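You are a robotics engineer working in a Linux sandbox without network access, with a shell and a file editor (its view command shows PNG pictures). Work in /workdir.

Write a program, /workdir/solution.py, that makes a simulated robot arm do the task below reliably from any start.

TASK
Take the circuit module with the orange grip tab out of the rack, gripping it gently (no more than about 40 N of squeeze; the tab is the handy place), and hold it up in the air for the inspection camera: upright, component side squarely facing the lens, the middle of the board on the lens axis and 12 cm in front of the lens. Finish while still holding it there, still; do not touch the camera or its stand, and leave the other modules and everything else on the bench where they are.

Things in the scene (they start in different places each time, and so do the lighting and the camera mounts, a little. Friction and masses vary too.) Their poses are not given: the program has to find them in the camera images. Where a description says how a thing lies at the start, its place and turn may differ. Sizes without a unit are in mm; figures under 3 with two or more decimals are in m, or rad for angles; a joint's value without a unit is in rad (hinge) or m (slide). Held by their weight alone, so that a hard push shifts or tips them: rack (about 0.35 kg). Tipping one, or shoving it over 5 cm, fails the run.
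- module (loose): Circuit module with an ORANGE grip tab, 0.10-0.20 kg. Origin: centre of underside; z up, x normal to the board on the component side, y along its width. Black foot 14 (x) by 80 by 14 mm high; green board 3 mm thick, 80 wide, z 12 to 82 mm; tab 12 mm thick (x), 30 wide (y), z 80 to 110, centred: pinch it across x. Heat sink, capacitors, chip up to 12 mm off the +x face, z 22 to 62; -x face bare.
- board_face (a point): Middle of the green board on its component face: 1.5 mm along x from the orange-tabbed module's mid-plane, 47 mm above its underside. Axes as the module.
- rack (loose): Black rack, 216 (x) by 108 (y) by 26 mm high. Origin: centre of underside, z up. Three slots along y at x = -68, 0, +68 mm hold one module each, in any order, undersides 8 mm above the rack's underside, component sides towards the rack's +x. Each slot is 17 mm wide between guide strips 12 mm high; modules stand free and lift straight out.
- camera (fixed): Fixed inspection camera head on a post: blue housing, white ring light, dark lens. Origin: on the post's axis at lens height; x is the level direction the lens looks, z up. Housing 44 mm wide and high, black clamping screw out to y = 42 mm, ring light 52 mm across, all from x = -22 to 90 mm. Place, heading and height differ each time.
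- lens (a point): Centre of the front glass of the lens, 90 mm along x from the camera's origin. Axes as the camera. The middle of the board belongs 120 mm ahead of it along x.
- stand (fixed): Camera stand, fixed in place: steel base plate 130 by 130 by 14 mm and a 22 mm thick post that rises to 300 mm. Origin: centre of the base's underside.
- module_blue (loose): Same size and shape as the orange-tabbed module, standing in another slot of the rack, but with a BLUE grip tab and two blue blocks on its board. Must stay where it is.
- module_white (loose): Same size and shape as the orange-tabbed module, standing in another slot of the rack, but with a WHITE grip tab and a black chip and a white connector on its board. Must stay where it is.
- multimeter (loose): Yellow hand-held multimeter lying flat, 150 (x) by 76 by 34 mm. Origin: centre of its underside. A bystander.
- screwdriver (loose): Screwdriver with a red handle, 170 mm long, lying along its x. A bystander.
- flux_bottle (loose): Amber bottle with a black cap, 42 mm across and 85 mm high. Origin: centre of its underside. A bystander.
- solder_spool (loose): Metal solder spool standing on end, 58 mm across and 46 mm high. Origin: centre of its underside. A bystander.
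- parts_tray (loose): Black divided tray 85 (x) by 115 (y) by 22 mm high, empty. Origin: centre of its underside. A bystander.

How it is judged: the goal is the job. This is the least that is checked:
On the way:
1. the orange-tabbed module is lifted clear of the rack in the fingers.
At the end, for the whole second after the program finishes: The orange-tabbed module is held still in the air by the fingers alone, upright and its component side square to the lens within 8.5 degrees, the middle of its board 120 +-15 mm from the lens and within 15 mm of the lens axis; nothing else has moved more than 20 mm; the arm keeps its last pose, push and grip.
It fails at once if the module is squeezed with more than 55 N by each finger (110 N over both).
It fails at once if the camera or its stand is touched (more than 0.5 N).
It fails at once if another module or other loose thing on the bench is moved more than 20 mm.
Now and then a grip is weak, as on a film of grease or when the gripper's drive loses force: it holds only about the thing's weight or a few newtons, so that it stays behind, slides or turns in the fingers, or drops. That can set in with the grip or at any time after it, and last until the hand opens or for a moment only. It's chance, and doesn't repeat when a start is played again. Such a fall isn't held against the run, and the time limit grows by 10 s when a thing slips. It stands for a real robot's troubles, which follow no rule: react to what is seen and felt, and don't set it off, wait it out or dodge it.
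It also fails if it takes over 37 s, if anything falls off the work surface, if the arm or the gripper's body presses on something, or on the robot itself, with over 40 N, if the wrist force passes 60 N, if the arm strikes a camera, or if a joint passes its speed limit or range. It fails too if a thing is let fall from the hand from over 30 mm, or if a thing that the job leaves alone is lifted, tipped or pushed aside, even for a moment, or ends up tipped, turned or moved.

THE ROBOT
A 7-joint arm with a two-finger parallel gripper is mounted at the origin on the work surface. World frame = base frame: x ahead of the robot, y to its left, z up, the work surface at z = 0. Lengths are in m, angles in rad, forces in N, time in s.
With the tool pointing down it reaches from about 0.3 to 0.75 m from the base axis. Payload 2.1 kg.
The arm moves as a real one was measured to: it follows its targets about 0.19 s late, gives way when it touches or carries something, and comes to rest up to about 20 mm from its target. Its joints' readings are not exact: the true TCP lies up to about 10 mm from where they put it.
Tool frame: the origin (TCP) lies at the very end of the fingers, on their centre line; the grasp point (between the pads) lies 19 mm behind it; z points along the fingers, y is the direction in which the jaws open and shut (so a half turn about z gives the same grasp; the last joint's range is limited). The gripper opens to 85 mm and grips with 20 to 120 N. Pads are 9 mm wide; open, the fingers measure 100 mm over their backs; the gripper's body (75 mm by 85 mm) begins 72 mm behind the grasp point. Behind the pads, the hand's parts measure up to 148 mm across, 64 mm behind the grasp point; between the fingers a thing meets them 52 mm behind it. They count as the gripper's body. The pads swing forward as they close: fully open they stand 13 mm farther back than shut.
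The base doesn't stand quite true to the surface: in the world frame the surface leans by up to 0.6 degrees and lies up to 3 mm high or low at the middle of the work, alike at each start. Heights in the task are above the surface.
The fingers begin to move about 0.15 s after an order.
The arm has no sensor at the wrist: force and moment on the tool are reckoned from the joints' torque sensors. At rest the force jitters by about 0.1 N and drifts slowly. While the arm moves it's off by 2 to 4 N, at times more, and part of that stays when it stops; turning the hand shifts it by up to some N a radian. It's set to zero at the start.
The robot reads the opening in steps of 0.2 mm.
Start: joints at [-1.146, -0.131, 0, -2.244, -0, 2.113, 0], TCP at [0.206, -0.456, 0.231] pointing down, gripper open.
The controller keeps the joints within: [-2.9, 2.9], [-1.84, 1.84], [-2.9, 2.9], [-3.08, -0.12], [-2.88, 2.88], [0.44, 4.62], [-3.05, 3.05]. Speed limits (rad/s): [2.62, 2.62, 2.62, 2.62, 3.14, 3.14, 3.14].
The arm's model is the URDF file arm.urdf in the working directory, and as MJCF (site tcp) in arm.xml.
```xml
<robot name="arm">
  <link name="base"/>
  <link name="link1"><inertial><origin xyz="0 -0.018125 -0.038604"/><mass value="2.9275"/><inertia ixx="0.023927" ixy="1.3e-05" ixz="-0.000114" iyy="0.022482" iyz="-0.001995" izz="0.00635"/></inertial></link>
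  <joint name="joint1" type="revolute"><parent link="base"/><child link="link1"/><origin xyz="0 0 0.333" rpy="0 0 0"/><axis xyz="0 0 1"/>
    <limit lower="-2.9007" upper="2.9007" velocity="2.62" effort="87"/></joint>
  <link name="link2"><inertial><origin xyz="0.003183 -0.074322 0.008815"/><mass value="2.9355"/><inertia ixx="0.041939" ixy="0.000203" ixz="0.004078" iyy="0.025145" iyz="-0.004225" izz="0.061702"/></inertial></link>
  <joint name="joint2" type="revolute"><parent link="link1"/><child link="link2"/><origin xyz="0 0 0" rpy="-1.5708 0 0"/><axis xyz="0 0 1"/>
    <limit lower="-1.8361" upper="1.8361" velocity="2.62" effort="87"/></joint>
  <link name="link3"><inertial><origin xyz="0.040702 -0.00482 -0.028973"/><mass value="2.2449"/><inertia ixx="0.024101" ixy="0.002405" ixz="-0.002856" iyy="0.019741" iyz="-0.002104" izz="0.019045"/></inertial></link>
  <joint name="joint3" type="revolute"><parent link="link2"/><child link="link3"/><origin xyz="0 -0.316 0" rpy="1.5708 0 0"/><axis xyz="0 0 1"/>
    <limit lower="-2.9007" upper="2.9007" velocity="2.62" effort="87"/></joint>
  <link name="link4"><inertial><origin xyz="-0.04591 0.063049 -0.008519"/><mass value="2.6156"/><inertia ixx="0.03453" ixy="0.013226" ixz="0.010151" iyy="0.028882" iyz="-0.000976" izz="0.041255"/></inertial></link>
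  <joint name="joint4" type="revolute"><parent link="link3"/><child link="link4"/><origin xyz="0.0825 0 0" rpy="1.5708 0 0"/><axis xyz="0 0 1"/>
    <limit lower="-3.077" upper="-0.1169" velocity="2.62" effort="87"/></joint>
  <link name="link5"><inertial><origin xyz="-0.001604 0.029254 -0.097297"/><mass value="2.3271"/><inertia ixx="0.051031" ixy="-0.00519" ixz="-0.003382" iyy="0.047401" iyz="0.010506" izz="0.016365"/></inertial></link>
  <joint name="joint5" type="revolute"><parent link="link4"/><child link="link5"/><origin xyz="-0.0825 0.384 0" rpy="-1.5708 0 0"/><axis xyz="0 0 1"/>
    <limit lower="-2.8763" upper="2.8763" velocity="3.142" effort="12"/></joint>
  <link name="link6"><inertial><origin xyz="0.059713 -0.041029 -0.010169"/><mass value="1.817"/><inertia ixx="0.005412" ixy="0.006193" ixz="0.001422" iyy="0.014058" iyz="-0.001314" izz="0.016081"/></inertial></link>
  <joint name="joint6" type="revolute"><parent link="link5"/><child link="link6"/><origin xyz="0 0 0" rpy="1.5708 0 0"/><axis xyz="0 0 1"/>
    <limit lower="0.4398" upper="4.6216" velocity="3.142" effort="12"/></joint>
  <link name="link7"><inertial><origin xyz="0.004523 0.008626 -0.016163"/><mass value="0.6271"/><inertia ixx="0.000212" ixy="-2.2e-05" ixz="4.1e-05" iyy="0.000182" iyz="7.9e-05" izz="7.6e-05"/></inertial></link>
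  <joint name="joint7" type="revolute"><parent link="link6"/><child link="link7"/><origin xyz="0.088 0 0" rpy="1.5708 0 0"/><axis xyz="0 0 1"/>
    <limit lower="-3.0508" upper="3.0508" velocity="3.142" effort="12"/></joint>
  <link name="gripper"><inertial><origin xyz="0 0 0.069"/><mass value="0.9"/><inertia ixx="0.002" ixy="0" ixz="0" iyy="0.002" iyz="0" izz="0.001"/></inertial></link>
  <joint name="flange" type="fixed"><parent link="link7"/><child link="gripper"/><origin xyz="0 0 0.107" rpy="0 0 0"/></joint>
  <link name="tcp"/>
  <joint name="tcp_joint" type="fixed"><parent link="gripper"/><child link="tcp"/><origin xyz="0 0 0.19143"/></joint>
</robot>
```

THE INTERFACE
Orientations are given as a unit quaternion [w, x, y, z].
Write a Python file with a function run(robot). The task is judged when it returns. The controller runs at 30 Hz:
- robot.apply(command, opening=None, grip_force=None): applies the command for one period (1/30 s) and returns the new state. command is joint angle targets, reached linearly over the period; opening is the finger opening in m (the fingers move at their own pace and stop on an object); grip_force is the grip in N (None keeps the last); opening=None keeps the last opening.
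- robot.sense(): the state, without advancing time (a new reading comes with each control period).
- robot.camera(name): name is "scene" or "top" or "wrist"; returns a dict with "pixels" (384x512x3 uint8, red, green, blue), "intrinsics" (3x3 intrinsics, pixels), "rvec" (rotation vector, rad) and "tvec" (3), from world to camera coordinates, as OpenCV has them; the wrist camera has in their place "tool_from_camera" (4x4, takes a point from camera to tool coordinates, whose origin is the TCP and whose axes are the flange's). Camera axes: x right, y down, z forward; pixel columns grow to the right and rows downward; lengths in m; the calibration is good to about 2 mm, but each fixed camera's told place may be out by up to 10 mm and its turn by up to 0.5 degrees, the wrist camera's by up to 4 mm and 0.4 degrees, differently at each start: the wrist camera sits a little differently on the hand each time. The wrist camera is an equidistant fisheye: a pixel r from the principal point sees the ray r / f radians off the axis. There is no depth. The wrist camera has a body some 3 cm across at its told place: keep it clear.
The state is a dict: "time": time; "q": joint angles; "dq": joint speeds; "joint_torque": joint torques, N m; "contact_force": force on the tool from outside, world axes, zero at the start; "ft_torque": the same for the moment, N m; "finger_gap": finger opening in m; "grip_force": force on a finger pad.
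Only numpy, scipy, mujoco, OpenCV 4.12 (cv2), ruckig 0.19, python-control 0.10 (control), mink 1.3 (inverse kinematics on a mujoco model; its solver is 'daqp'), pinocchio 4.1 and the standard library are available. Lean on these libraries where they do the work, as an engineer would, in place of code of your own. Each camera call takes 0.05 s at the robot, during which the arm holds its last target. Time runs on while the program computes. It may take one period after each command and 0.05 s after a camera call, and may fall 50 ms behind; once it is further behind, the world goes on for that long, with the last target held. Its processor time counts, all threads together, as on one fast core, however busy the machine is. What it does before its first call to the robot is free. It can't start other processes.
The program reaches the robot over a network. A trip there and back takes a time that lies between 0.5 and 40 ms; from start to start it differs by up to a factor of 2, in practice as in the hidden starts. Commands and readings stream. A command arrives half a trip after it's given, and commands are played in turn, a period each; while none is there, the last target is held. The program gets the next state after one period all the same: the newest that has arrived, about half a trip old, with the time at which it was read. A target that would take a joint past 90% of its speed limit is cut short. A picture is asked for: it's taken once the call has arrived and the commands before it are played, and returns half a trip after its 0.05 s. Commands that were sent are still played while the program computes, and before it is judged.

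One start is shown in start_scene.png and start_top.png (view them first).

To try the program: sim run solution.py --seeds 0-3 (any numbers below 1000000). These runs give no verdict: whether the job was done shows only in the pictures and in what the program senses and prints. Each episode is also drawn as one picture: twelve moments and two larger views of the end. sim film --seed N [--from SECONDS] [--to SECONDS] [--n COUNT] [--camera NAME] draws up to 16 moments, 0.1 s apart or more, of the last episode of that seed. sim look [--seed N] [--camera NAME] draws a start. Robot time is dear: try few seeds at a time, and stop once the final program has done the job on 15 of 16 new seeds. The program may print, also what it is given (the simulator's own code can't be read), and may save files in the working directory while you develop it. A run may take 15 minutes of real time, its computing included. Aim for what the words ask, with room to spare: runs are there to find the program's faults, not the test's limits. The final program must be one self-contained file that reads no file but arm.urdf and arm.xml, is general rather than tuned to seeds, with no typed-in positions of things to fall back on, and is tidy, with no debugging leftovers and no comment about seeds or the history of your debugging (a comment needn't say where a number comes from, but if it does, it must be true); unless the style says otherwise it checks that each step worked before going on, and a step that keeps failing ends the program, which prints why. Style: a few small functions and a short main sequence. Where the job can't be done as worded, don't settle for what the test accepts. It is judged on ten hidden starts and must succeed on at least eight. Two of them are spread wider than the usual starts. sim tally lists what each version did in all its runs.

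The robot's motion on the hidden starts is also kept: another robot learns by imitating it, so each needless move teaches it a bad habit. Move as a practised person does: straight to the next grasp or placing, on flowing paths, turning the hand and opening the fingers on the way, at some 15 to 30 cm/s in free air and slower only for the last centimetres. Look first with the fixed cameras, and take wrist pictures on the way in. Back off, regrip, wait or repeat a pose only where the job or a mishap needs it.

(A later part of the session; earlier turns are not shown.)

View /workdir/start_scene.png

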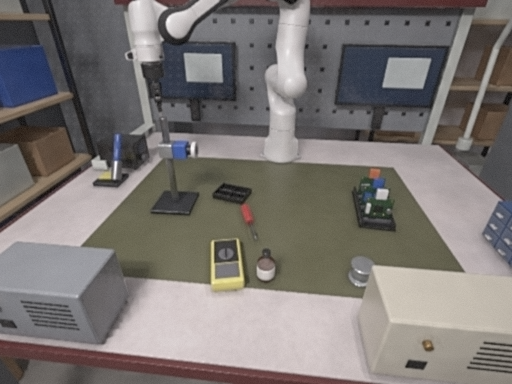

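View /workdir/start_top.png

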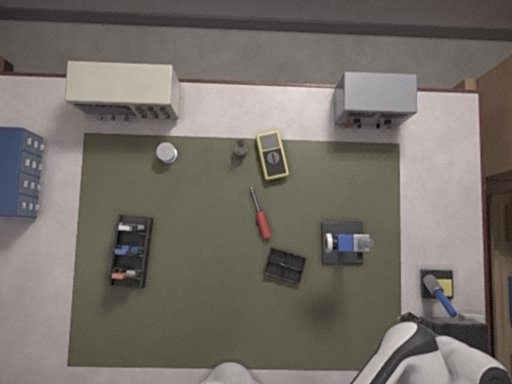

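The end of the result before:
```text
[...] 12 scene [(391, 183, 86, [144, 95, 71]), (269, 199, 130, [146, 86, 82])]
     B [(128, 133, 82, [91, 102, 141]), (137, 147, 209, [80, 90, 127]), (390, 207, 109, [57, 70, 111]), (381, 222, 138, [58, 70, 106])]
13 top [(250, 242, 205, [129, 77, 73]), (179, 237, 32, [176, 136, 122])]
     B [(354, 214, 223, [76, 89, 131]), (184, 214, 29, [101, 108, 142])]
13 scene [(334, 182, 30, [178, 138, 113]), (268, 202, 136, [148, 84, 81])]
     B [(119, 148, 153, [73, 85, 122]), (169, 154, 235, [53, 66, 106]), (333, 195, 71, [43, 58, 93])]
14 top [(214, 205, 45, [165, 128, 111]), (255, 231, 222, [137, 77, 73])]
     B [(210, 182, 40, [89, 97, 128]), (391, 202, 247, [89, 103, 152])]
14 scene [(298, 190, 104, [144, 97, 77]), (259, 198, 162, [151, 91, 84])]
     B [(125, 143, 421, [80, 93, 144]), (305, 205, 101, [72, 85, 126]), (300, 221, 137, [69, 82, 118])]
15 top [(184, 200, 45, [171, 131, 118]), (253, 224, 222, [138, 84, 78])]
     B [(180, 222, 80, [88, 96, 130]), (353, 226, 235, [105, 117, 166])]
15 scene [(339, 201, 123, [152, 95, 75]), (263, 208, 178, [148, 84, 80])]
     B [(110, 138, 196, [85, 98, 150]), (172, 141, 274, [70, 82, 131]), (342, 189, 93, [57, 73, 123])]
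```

```bash
cd /workdir; cat > base.py <<'E'
import cv2, mink, mujoco, numpy as np, ruckig
from scipy.spatial.transform import Rotation as Rot
DT=1/30
def pose(p=(0,0,0),R=None):
    T=np.eye(4); T[:3,3]=p
    if R is not None: T[:3,:3]=R
    return T
def rz(a): return Rot.from_rotvec([0,0,a]).as_matrix()
def carry(T,P): return np.asarray(P)@T[:3,:3].T+T[:3,3]
DOWN=np.diag([1.,-1,-1])
class View:
    def __init__(s,shot,tool=None):
        s.K=np.array(shot['intrinsics']); s.fish=tool is not None; s.rgb=shot['pixels']
        s.pose=tool@shot['tool_from_camera'] if s.fish else np.linalg.inv(pose(shot['tvec'],Rot.from_rotvec(shot['rvec']).as_matrix()))
        s.eye=s.pose[:3,3]; s.f=s.K[0,0]; s.c=s.K[:2,2]
        s.img=cv2.GaussianBlur(s.rgb.astype(np.float32),(0,0),0.7)
    def project(s,P):
        X=(P-s.eye)@s.pose[:3,:3]
        if not s.fish: return s.c+s.f*X[...,:2]/X[...,2:]
        r=np.linalg.norm(X[...,:2],axis=-1,keepdims=True)+1e-12
        return s.c+s.f*X[...,:2]/r*np.arctan2(r,X[...,2:])
    def ray(s,uv):
        d=(np.asarray(uv)-s.c)/s.f; r=np.linalg.norm(d)+1e-12
        v=np.r_[d*np.sin(r)/r,np.cos(r)] if s.fish else np.r_[d,1]/np.hypot(r,1)
        return s.pose[:3,:3]@v
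    def sample(s,uv):
        m=uv.reshape(-1,uv.shape[-2],2).astype(np.float32)
        return cv2.remap(s.img,m,None,cv2.INTER_LINEAR,borderMode=cv2.BORDER_REPLICATE).reshape(*uv.shape[:-1],3)
    def blobs(s,test,least):
        n,l,st,c=cv2.connectedComponentsWithStats(test(*cv2.split(s.img)).astype(np.uint8))
        return [(c[i],st[i,4]) for i in range(1,n) if st[i,4]>=least]
def orange(r,g,b): return (r-g>18)&(g-b>0.17*(r-b))&(g-b<0.55*(r-b))&(r-b>0.2*r)
def blue(r,g,b): return (b-np.maximum(r,g)>20)
def meet(views,uvs):
    A=[np.eye(3)-np.outer(d,d) for d in (v.ray(u) for v,u in zip(views,uvs))]
    p=np.linalg.solve(sum(A),sum(a@v.eye for a,v in zip(A,views)))
    return p,sum(np.linalg.norm(a@(p-v.eye)) for a,v in zip(A,views))
def pairs(top,scene,test,least):
    out=[]
    for u,a in top.blobs(test,least):
        for w,b in scene.blobs(test,least):
            p,m=meet((top,scene),(u,w))
            if m<0.04 and 0.25<np.hypot(*p[:2])<0.85 and 0.07<p[2]<0.32: out.append((p,m,a,b))
    return out
E
cat > t1.py <<'E'
from base import *; import pickle
for s in range(16):
    d=pickle.load(open(f'data/s{s}.pkl','rb')); top,sc=View(d['top']),View(d['scene'])
    print(s,[(np.round(p,3).tolist(),round(float(m),3),int(a),int(b)) for p,m,a,b in pairs(top,sc,orange,10)])
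    print('   B',[(np.round(p,3).tolist(),round(float(m),3),int(a),int(b)) for p,m,a,b in pairs(top,sc,blue,50)])
E
python t1.py
```

```text
0 [([0.554, 0.094, 0.127], 0.002, 87, 130)]
   B [([0.52, -0.318, 0.232], 0.004, 303, 202), ([0.282, -0.602, 0.139], 0.001, 157, 149)]
1 [([0.514, 0.148, 0.1], 0.015, 95, 141)]
   B [([0.644, 0.191, 0.097], 0.016, 67, 120), ([0.554, -0.346, 0.223], 0.02, 309, 291), ([0.272, -0.608, 0.111], 0.016, 149, 179)]
2 [([0.6, 0.252, 0.118], 0.002, 79, 159)]
   B [([0.665, 0.232, 0.118], 0.0, 53, 133), ([0.673, 0.232, 0.072], 0.022, 53, 171), ([0.585, -0.368, 0.223], 0.01, 252, 279)]
3 [([0.463, 0.215, 0.104], 0.005, 81, 129)]
   B [([0.51, -0.386, 0.194], 0.005, 247, 213), ([0.4, 0.202, 0.105], 0.014, 94, 78), ([0.276, -0.618, 0.123], 0.008, 177, 174)]
4 [([0.541, 0.1, 0.114], 0.001, 68, 114)]
   B [([0.571, -0.383, 0.19], 0.009, 215, 217), ([0.259, -0.61, 0.142], 0.012, 118, 80)]
5 [([0.627, 0.189, 0.111], 0.001, 83, 170)]
   B [([0.56, 0.196, 0.113], 0.002, 63, 74), ([0.472, -0.303, 0.184], 0.008, 268, 231), ([0.278, -0.612, 0.123], 0.014, 124, 162)]
6 [([0.561, 0.244, 0.11], 0.003, 93, 137)]
   B [([0.44, -0.388, 0.205], 0.0, 245, 189), ([0.261, -0.629, 0.116], 0.004, 108, 153)]
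7 [([0.617, 0.113, 0.111], 0.006, 80, 161)]
   B [([0.55, -0.349, 0.18], 0.004, 300, 328), ([0.55, 0.119, 0.111], 0.016, 109, 130), ([0.28, -0.603, 0.135], 0.008, 227, 211)]
8 [([0.491, 0.24, 0.101], 0.0, 72, 108)]
   B [([0.467, -0.443, 0.196], 0.004, 262, 112)]
9 [([0.836, 0.04, 0.31], 0.02, 26, 82), ([0.414, 0.22, 0.121], 0.006, 98, 109)]
   B [([0.502, -0.39, 0.24], 0.002, 267, 236), ([0.482, 0.231, 0.121], 0.004, 51, 69)]
10 [([0.623, 0.283, 0.111], 0.006, 88, 169)]
   B [([0.527, -0.314, 0.209], 0.006, 266, 228), ([0.267, -0.612, 0.12], 0.004, 78, 99)]
11 [([0.727, -0.045, 0.22], 0.008, 24, 61), ([0.583, 0.057, 0.104], 0.006, 80, 162)]
   B [([0.607, -0.321, 0.195], 0.013, 304, 280), ([0.455, 0.1, 0.104], 0.0, 86, 64), ([0.258, -0.627, 0.118], 0.007, 142, 140)]
12 [([0.394, 0.34, 0.099], 0.008, 95, 138)]
   B [([0.546, -0.404, 0.237], 0.011, 273, 379), ([0.53, 0.302, 0.1], 0.005, 115, 125), ([0.267, -0.606, 0.098], 0.021, 166, 379)]
13 [([0.459, 0.185, 0.117], 0.007, 65, 94)]
   B [([0.514, -0.303, 0.224], 0.004, 256, 272), ([0.282, -0.602, 0.131], 0.005, 158, 193)]
14 [([0.526, 0.074, 0.108], 0.007, 76, 149)]
   B [([0.594, 0.088, 0.108], 0.002, 67, 114), ([0.54, -0.416, 0.222], 0.009, 283, 494), ([0.269, -0.608, 0.091], 0.028, 188, 494)]
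15 [([0.55, 0.188, 0.102], 0.006, 81, 128)]
   B [([0.485, 0.201, 0.104], 0.004, 106, 103), ([0.475, -0.295, 0.216], 0.002, 267, 308), ([0.275, -0.61, 0.121], 0.006, 171, 238)]
```

```bash
cd /workdir; cat >> base.py <<'E'
def turned(P,yaws):
    P=np.asarray(P,float); return np.einsum('nij,kj->nki',Rot.from_rotvec(np.outer(yaws,[0,0,1])).as_matrix(),P)
def rect(hx,hy,z,n=12):
    t=np.linspace(-1,1,n); o=np.ones(n)
    return np.c_[np.r_[t,t,o,-o]*hx,np.r_[o,-o,t,t]*hy,np.full(4*n,z)]
def on_plane(v,uv,z):
    d=v.ray(uv); return v.eye+d*(z-v.eye[2])/d[2]
def rack_heading(top,tab):
    yaws=np.radians(np.arange(-90,90,1.)); best=[]
    for slot in(-.068,0,.068):
        def level(m): return np.log(top.sample(top.project(turned(rect(.108+m,.054+m,.015)-[slot,0,0],yaws)+[*tab[:2],0])).mean(-1)+10)
        sc=np.clip(level(.007)-level(-.006),-.4,.4).mean(1); best.append((sc.max(),yaws[sc.argmax()],slot))
    return max(best)
def head_heading(views,p):
    yaws=np.radians(np.arange(0,360,2.)); sc=0
    a=np.linspace(0,np.pi,7)
    for v in views:
        def col(P): return v.sample(v.project(turned(np.array(P)-[.043,0,0],yaws)+p)).mean(1)
        ring=col(np.c_[np.full(7,.084),.022*np.cos(a),.022*np.sin(a)])
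        plate=rect(.055,.055,.014-p[2]); out=rect(.075,.075,.007-p[2])
        sc=sc+ring.min(-1)/2+col(out)[:,1]-col(plate)[:,1]
    return sc.max(),yaws[sc.argmax()]
E
cat > t1.py <<'E'
from base import *; import pickle
for s in range(16):
    d=pickle.load(open(f'data/s{s}.pkl','rb')); top,sc=View(d['top']),View(d['scene'])
    for p,*_ in pairs(top,sc,orange,30):
        r=rack_heading(top,on_plane(top,top.project(p),.114)); print(s,'rack',np.round(p,3),np.round(r[0],2),np.degrees(r[1]).round(),r[2])
    for p,*_ in pairs(top,sc,blue,50):
        r=head_heading((top,sc),p); print('    head',np.round(p,3),round(r[0]),np.degrees(r[1]).round())
E
python t1.py
cat > explore.py <<'E'
import sys,os; sys.path.insert(0,'/workdir')
from base import *
import pickle
class Arm:
    def __init__(s,robot):
        s.robot=robot; s.m=mujoco.MjModel.from_xml_path('arm.xml'); s.cfg=mink.Configuration(s.m); s.probe=mink.Configuration(s.m)
        s.state=robot.sense(); s.cfg.update(s.state['q'])
        s.task=mink.FrameTask('tcp','site',1.,.3); s.post=mink.PostureTask(s.m,[0,0,.02,0,0,0,0]); s.post.set_target(s.state['q'])
        T=s.fk(s.state['q']); s.p=T[:3,3]; s.R=T[:3,:3]; s.strokes=[]; s.t=0; s.log=[]; s.shots=[]; s.op=None
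    def fk(s,q):
        s.probe.update(q); return s.probe.get_transform_frame_to_world('tcp','site').as_matrix()
    def move(s,p,R,v=.28):
        d=p-s.p; w=Rot.from_matrix(R@s.R.T).as_rotvec(); L=max(np.linalg.norm(d),.2*np.linalg.norm(w),1e-4)
        i=ruckig.InputParameter(1); i.target_position=[L]; i.max_velocity=[v]; i.max_acceleration=[.6]; i.max_jerk=[3.]
        tr=ruckig.Trajectory(1); ruckig.Ruckig(1).calculate(i,tr); s.strokes.append((s.t,tr,L,d,w)); s.p=p; s.R=R
    def step(s):
        s.t+=DT; p=s.p.copy(); R=s.R
        s.strokes=[k for k in s.strokes if s.t-k[0]<k[1].duration]
        for t0,tr,L,d,w in s.strokes[::-1]:
            r=1-tr.at_time(s.t-t0)[0][0]/L; p-=r*d; R=Rot.from_rotvec(-r*w).as_matrix()@R
        s.task.set_target(mink.SE3.from_matrix(pose(p,R)))
        for _ in range(2): s.cfg.integrate_inplace(mink.solve_ik(s.cfg,[s.task,s.post],1.,'daqp',1e-6),1.)
        s.state=s.robot.apply(s.cfg.q,s.op,30); s.log.append((s.cfg.q.copy(),s.state))
    def snap(s,n='wrist'):
        a=s.robot.sense(); c=s.robot.camera(n); s.shots.append((n,c,a,s.robot.sense()))
    def go(s,every=0,wait=0):
        k=0
        while s.strokes:
            s.step(); k+=1
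            if every and k%every==0: s.snap()
        for _ in range(int(wait*30)): s.step()
def run(robot):
    a=Arm(robot); a.snap('top'); a.snap('scene'); top,sc=View(a.shots[0][1]),View(a.shots[1][1])
    tab=max(pairs(top,sc,orange,30),key=lambda k:k[2])[0]; _,yaw,_=rack_heading(top,on_plane(top,top.project(tab),.114))
    _,hy,h=max((*head_heading((top,sc),p),p) for p,*_ in pairs(top,sc,blue,50))
    R=rz(yaw+np.pi/2)@DOWN
    a.op=.05
    a.move(np.r_[tab[:2],.24],R); a.go(12,1.); a.snap()
    a.move(np.r_[tab[:2],.15],R); a.go(6,1.); a.snap()
    a.move(np.r_[tab[:2],.26],R); a.go(0,.5); a.op=.012
    g=h+rz(hy)@[.167,0,.025]; g[2]=h[2]+.025
    a.move(g,rz(hy-np.pi/2)@DOWN); a.go(8,1.); a.snap(); a.snap('scene'); a.snap('top')
    pickle.dump((a.log,a.shots),open('data/e%d.pkl'%(tab[0]*1000),'wb')); print(tab,yaw,h,hy)
E
sim run explore.py --seeds 0,3; ls data pics
```

```text
0 rack [0.554 0.094 0.127] 0.38 -19.0 0
    head [ 0.52  -0.318  0.232] 173 78.0
    head [ 0.282 -0.602  0.139] 148 108.0
1 rack [0.514 0.148 0.1  ] 0.31 20.0 -0.068
    head [0.644 0.191 0.097] 176 60.0
    head [ 0.554 -0.346  0.223] 166 144.0
    head [ 0.272 -0.608  0.111] 136 158.0
2 rack [0.6   0.252 0.118] 0.3 -16.0 0
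    head [0.665 0.232 0.118] 146 356.0
    head [0.673 0.232 0.072] 134 350.0
    head [ 0.585 -0.368  0.223] 167 80.0
3 rack [0.463 0.215 0.104] 0.3 6.0 0.068
    head [ 0.51  -0.386  0.194] 190 82.0
    head [0.4   0.202 0.105] 159 188.0
    head [ 0.276 -0.618  0.123] 153 124.0
4 rack [0.541 0.1   0.114] 0.35 -18.0 -0.068
    head [ 0.571 -0.383  0.19 ] 158 116.0
    head [ 0.259 -0.61   0.142] 162 160.0
5 rack [0.627 0.189 0.111] 0.32 -8.0 0
    head [0.56  0.196 0.113] 126 166.0
    head [ 0.472 -0.303  0.184] 189 96.0
    head [ 0.278 -0.612  0.123] 155 112.0
6 rack [0.561 0.244 0.11 ] 0.34 -5.0 0
    head [ 0.44  -0.388  0.205] 189 106.0
    head [ 0.261 -0.629  0.116] 143 122.0
7 rack [0.617 0.113 0.111] 0.31 -7.0 0.068
    head [ 0.55  -0.349  0.18 ] 196 82.0
    head [0.55  0.119 0.111] 142 172.0
    head [ 0.28  -0.603  0.135] 149 126.0
8 rack [0.491 0.24  0.101] 0.36 10.0 0
    head [ 0.467 -0.443  0.196] 212 106.0
9 rack [0.414 0.22  0.121] 0.34 11.0 -0.068
    head [ 0.502 -0.39   0.24 ] 219 86.0
    head [0.482 0.231 0.121] 161 6.0
10 rack [0.623 0.283 0.111] 0.24 -14.0 0
    head [ 0.527 -0.314  0.209] 197 108.0
    head [ 0.267 -0.612  0.12 ] 106 160.0
11 rack [0.583 0.057 0.104] 0.35 -19.0 0.068
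    head [ 0.607 -0.321  0.195] 174 208.0
    head [0.455 0.1   0.104] 115 164.0
    head [ 0.258 -0.627  0.118] 231 164.0
12 rack [0.394 0.34  0.099] 0.28 -12.0 -0.068
    head [ 0.546 -0.404  0.237] 185 278.0
    head [0.53  0.302 0.1  ] 115 184.0
    head [ 0.267 -0.606  0.098] 165 328.0
13 rack [0.459 0.185 0.117] 0.27 -11.0 -0.068
    head [ 0.514 -0.303  0.224] 221 104.0
    head [ 0.282 -0.602  0.131] 154 116.0
14 rack [0.526 0.074 0.108] 0.31 14.0 0
    head [0.594 0.088 0.108] 117 36.0
    head [ 0.54  -0.416  0.222] 164 118.0
    head [ 0.269 -0.608  0.091] 163 358.0
15 rack [0.55  0.188 0.102] 0.31 -18.0 0
    head [0.485 0.201 0.104] 92 168.0
    head [ 0.475 -0.295  0.216] 243 108.0
    head [ 0.275 -0.61   0.121] 184 152.0
seed 0: ran (12.98 s)
  peaks (forces smoothed over 0.04 s; joint_speed as a share of its limit): {'wrist_N': 1.32, 'joint_speed': 0.3}
  printed:
    [0.55380849 0.09429487 0.12702794] -0.33161255787892263 [ 0.52036426 -0.31785716  0.23164741] 1.361356816555577
seed 3: ran (13.9 s)
  peaks (forces smoothed over 0.04 s; joint_speed as a share of its limit): {'wrist_N': 1.39, 'joint_speed': 0.3}
  printed:
    [0.46254987 0.21445095 0.10402775] 0.10471975511965978 [ 0.50995678 -0.38586686  0.19401191] 1.4311699866353502
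seed 0 drawn, picture: /workdir/pics/film_20_0.png
seed 3 drawn, picture: /workdir/pics/film_20_3.png
2 run
data:
e462.pkl
e553.pkl
s0.pkl
s1.pkl
s10.pkl
s11.pkl
s12.pkl
s13.pkl
s14.pkl
s15.pkl
s2.pkl
s3.pkl
s4.pkl
s5.pkl
s6.pkl
s7.pkl
s8.pkl
s9.pkl

pics:
all_scene.png
all_top.png
all_wrist.png
film_20_0.png
film_20_3.png
look_1.png
look_2.png
look_3.png
look_4.png
z.png
```

```bash
cd /workdir; cat > v.py <<'E'
import pickle,cv2,numpy as np,sys
log,shots=pickle.load(open(sys.argv[1],'rb'))
ims=[]
for n,c,a,b in shots[2:]:
    im=c['pixels'][:,:,::-1].copy(); cv2.putText(im,'%d %.3f %.3f'%(len(ims)+2,a['time'],b['time']),(5,20),0,.6,(0,0,255),2); ims.append(im)
while len(ims)%4: ims.append(ims[0]*0)
cv2.imwrite('pics/z.png',np.vstack([np.hstack(ims[i:i+4]) for i in range(0,len(ims),4)]))
E
python v.py data/e462.pkl; python - <<'E'
import pickle,numpy as np
from explore import *
np.set_printoptions(precision=1,suppress=True,linewidth=200)
log,shots=pickle.load(open('data/e462.pkl','rb'))
class R:
    def sense(s): return log[0][1]
a=Arm(R())
for i,(q,s) in enumerate(log):
    if i%7==0 or i<16: print('%.3f'%s['time'],a.fk(q)[:3,3]*1e3,(a.fk(s['q'])-a.fk(q))[:3,3]*1e3,(s['q']-q)*1e3,s['contact_force'],round(s['finger_gap'],4))
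E
```

View /workdir/pics/z.png

```text
0.142 [ 205.2 -453.5  227.6] [-0. -0.  0.] [-0.   0.   0.   0.1 -0.  -0.   0. ] [-0.2 -0.1 -0.1] 0.0854
0.175 [ 205.2 -453.3  227.7] [-0.1 -0.1  0. ] [-0.2  0.3  0.   0.3 -0.  -0.   0.4] [-0.3  0.1  0. ] 0.0854
0.208 [ 205.3 -453.   227.7] [-0.2 -0.4 -0.1] [-0.7  1.1 -0.   1.  -0.  -0.1  1.2] [-0.3 -0.2  0.5] 0.0854
0.242 [ 205.6 -452.4  227.7] [-0.5 -0.9 -0.3] [-1.7  2.6 -0.   2.1 -0.  -0.2  3. ] [-0.8  0.4  0.3] 0.0854
0.275 [ 206.  -451.3  227.7] [-1.1 -1.6 -0.8] [-3.3  5.1 -0.   4.   0.  -0.4  5.8] [0.4 0.2 0.4] 0.084
0.308 [ 206.6 -449.7  227.7] [-1.8 -2.8 -1.3] [-5.8  8.8  0.   6.9 -0.  -0.7 10. ] [ 0.5 -0.  -0.2] 0.0795
0.342 [ 207.4 -447.6  227.8] [-2.8 -4.6 -1.8] [-9.2 13.8  0.  11.2  0.  -1.1 15.8] [ 0.9 -1.1  0.1] 0.0746
0.375 [ 208.5 -444.8  227.8] [-4.  -6.9 -2.4] [-13.5  20.1   0.2  16.8   0.   -1.6  23.2] [ 0.  -1.  -0.7] 0.0694
0.408 [ 209.8 -441.3  227.9] [-5.3 -9.8 -3. ] [-18.7  27.6   0.5  23.8   0.1  -2.1  32.1] [ 0.  -1.6 -0.3] 0.0645
0.442 [ 211.4 -437.3  227.9] [ -6.6 -13.1  -3.6] [-24.4  36.6   0.7  32.    0.1  -2.7  41.5] [-0.1 -1.4 -0.8] 0.0595
0.475 [ 213.2 -432.6  228. ] [ -7.9 -16.9  -4.4] [-30.4  46.8   0.9  41.4   0.1  -3.3  50.7] [-0.8 -2.1 -0.3] 0.0546
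0.508 [ 215.2 -427.4  228.1] [ -9.1 -20.9  -5.2] [-36.6  58.3   1.1  51.7   0.1  -3.8  59.8] [-1.4 -3.   0.2] 0.0506
0.592 [ 217.5 -421.4  228.2] [ -7.8 -21.7  -7.4] [-35.8  68.    1.3  56.9   0.1  -4.3  56.9] [-1.6 -2.8 -1.2] 0.0501
0.625 [ 220.  -414.9  228.4] [ -8.5 -25.5  -8.2] [-41.5  79.3   1.7  66.7   0.1  -4.6  66.7] [-0.9 -2.2 -1.4] 0.0499
0.658 [ 222.8 -407.8  228.5] [ -9.4 -29.8  -8.9] [-48.6  91.1   2.4  77.2   0.2  -4.8  78.9] [-1.2 -1.9 -1.4] 0.0499
0.692 [ 225.7 -400.1  228.6] [-10.4 -34.4  -9.4] [-56.4 103.    2.9  87.7   0.2  -4.7  89.8] [-1.1 -3.5 -1.1] 0.0499
0.892 [ 245.4 -349.   229.6] [-13.6 -54.7 -10.6] [-95.6 151.9   4.2 126.5   0.3   1.2 121.1] [-1.5 -2.4 -1.7] 0.0499
1.175 [ 268.9 -288.   230.7] [ -6.8 -48.2  -7.9] [-99.7 130.   12.2  97.5   0.2  14.  115.4] [-1.6 -2.1 -1.6] 0.0499
1.408 [ 292.4 -227.1  231.8] [-11.1 -53.4  -7.4] [-133.4  117.4   12.2   78.9   -0.1   19.5  103.5] [-1.2 -1.5 -2.8] 0.0499
1.692 [ 315.9 -166.1  233. ] [-11.3 -47.8  -6.8] [-138.2   76.    14.    42.1   -0.4   19.    89.5] [-2.1 -1.7 -1. ] 0.0499
1.983 [ 339.4 -105.2  234.1] [ -8.  -35.4  -6.5] [-110.2   34.    14.1    9.9   -0.6   13.5   72.7] [-0.8  0.4 -1.8] 0.0499
2.217 [362.9 -44.2 235.2] [-16.1 -48.   -6.9] [-147.9   -8.4   14.3  -22.6   -0.8    5.6   85.4] [-2.1 -1.  -0.6] 0.0499
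2.500 [386.4  16.7 236.3] [-24.1 -38.3  -6.1] [-112.3  -68.9   14.4  -67.6   -0.8   -9.    96.9] [-2.2 -1.4 -0.8] 0.0499
2.733 [409.8  77.7 237.5] [-31.4 -49.4  -3.9] [-123.2 -117.    14.4 -106.6   -0.6  -14.9  114.4] [-3.  -2.5 -1.3] 0.0499
3.017 [433.3 138.6 238.6] [-31.1 -46.1  -3.9] [ -95.3 -124.6   14.4 -124.9   -0.3   -5.3  129.3] [-2.2 -3.  -2.3] 0.0499
3.308 [453.1 190.  239.5] [-25.1 -30.8  -2.6] [ -54.1  -98.9   14.4 -108.5   -0.1    5.5   95.5] [-3.4 -2.6 -0.4] 0.0499
3.542 [461.9 212.7 240. ] [-18.1 -18.7  -5.4] [-33.1 -60.7  14.4 -79.4   0.   11.2  71.1] [-3.5 -2.9 -0.8] 0.0499
3.825 [462.5 214.5 240. ] [-7.8 -3.  -7.1] [-12.8 -12.2  14.4 -31.1  -0.   11.8  25. ] [-3.1 -2.6 -1.1] 0.0499
4.058 [462.5 214.5 240. ] [-6.  -2.1 -7. ] [-12.7  -7.3  14.3 -25.3   0.   11.8  17.6] [-3.3 -2.3 -1.2] 0.0499
4.292 [462.5 214.5 240. ] [-5.9 -2.1 -6.7] [-12.7  -7.3  14.3 -24.8  -0.   11.8  16.6] [-3.4 -2.4 -1. ] 0.0499
4.525 [462.5 214.5 240. ] [-5.9 -2.1 -6.7] [-12.7  -7.3  14.3 -24.8   0.   11.8  16.4] [-3.8 -2.7 -0.6] 0.0499
4.758 [462.5 214.5 240. ] [-5.9 -2.1 -6.7] [-12.7  -7.3  14.3 -24.8   0.   11.8  16.4] [-3.9 -2.3 -0.9] 0.0499
5.100 [462.5 214.5 233.7] [-5.9 -2.1 -0.7] [-12.7 -12.8  14.4 -14.7   0.   -4.4  16.4] [-3.2 -2.5 -0.4] 0.0499
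5.383 [462.5 214.5 201. ] [-5.6 -1.9 21.4] [-12.7 -30.9  14.3  26.3   0.  -71.2  16.4] [-2.1 -3.2  0.6] 0.0499
5.667 [462.5 214.5 163. ] [-5.1 -1.6 21.5] [-12.7 -31.8  14.3  27.6  -0.  -78.7  16.4] [-2.7 -1.9  0.4] 0.0499
5.950 [462.5 214.5 150.1] [-5.7 -1.7  1.6] [-12.7  -1.9  14.3   8.4   0.  -34.7  16.4] [-1.4 -2.5 -0.9] 0.0499
6.242 [462.5 214.5 150. ] [-5.  -1.4 -4. ] [-12.7   8.7  14.3   5.    0.  -20.   16.4] [-2.5 -1.6  0.9] 0.0499
6.475 [462.5 214.5 150. ] [-4.8 -1.3 -3.9] [-12.7   8.7  14.3   5.    0.  -19.4  16.4] [-2.4 -1.6  0.7] 0.0499
6.708 [462.5 214.5 150. ] [-4.8 -1.3 -3.9] [-12.7   8.7  14.4   5.    0.  -19.3  16.4] [-2.2 -1.5  0.8] 0.0499
6.942 [462.5 214.5 150. ] [-4.8 -1.3 -3.9] [-12.7   8.7  14.3   5.    0.  -19.3  16.4] [-2.4 -1.4  0.8] 0.0499
7.225 [462.5 214.5 150.1] [-4.8 -1.3 -4.1] [-12.7   8.9  14.3   4.9  -0.  -19.   16.4] [-2.2 -1.4  1. ] 0.0499
7.458 [462.5 214.5 163. ] [ -4.8  -1.3 -16.9] [-12.7  29.1  14.4  -7.8   0.   13.9  16.4] [-2.4 -1.5  0.8] 0.0499
7.692 [462.5 214.5 203.7] [ -1.6   0.2 -47.5] [-12.7  71.1  14.3 -46.2   0.  104.6  16.3] [-2.4 -2.4 -3.9] 0.0499
7.925 [462.5 214.5 245.4] [  0.9   1.2 -46.8] [-12.7  59.6  14.3 -56.7   0.  108.8  16.3] [-1.9 -1.8 -1.8] 0.0499
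8.158 [462.5 214.5 259.7] [  0.7   1.  -17.8] [-12.7  16.4  14.3 -29.3   0.   48.   16.3] [-1.5 -2.2 -2.6] 0.0499
8.392 [462.5 214.5 260. ] [-0.3  0.5 -7. ] [-12.7   2.5  14.3 -16.7  -0.   22.7  16.3] [-1.9 -2.9 -2.7] 0.0499
8.625 [462.5 214.5 260. ] [-0.9  0.3 -7.2] [-12.7   2.5  14.3 -16.6   0.   20.5  16.3] [-1.9 -1.9 -2.9] 0.0499
8.858 [462.6 214.  260. ] [-1.   0.7 -7.2] [-11.8   2.9  14.3 -16.1   0.   20.2  15.2] [-1.9 -1.9 -2.8] 0.0499
9.142 [465.3 197.4 258.4] [-2.7 14.6 -5.7] [ 19.7  14.3   9.    0.7   0.   14.2 -21.9] [-2.7 -1.4 -1.3] 0.0166
9.433 [473.1 149.7 253.9] [-1.5 33.  -4.4] [ 60.1  37.9   3.1  31.5  -0.   -0.5 -68.7] [-3.7  0.8 -0.7] 0.012
9.667 [483.4  86.  247.9] [-3.8 50.2 -3.5] [ 102.2   41.    -1.5   39.5    0.   -17.2 -120.3] [-2.5  0.  -1. ] 0.012
9.950 [493.8  21.8 241.8] [-6.8 46.  -2. ] [  99.2   16.9   -5.2   19.3    0.   -30.4 -127.7] [-1.6  0.7 -0.5] 0.012
10.233 [504.3 -42.4 235.8] [-11.6  44.3   1.4] [  93.7  -22.7   -6.2  -16.5   -0.   -28.9 -129.9] [-2.8 -0.1 -1. ] 0.012
10.517 [ 514.7 -106.6  229.7] [-18.5  44.    0. ] [  85.   -61.3   -6.5  -66.4    0.   -12.1 -133.1] [-2.   1.2 -1.5] 0.012
10.808 [ 524.8 -169.1  223.9] [-20.   41.2  -0.4] [  70.1  -76.9   -6.6  -90.7    0.    -1.2 -129.6] [-2.2 -0.1 -1.6] 0.012
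11.092 [ 531.5 -209.9  220. ] [-16.9  25.7  -2. ] [ 39.  -60.1  -6.6 -78.7   0.    5.5 -89.4] [-1.9 -0.3 -1.2] 0.012
11.375 [ 533.2 -220.4  219. ] [-10.8   6.5  -5.9] [ 10.  -21.3  -6.6 -41.    0.    8.  -36.2] [-1.9  0.5 -0.6] 0.012
11.608 [ 533.2 -220.5  219. ] [-7.4  2.8 -6.8] [  6.2  -8.3  -6.5 -26.7   0.    8.1 -17.8] [-2.7  0.9 -1.3] 0.012
11.842 [ 533.2 -220.5  219. ] [-6.8  2.6 -6.3] [  6.2  -8.   -6.5 -25.1   0.    8.1 -14.6] [-3.   0.4 -1.9] 0.012
12.075 [ 533.2 -220.5  219. ] [-6.8  2.6 -6.2] [  6.2  -8.   -6.5 -25.1   0.    8.1 -14.1] [-2.7  0.5 -1.9] 0.012
12.308 [ 533.2 -220.5  219. ] [-6.8  2.5 -6.2] [  6.2  -8.   -6.5 -25.1   0.    8.  -14.1] [-2.6  0.6 -1.8] 0.012
```

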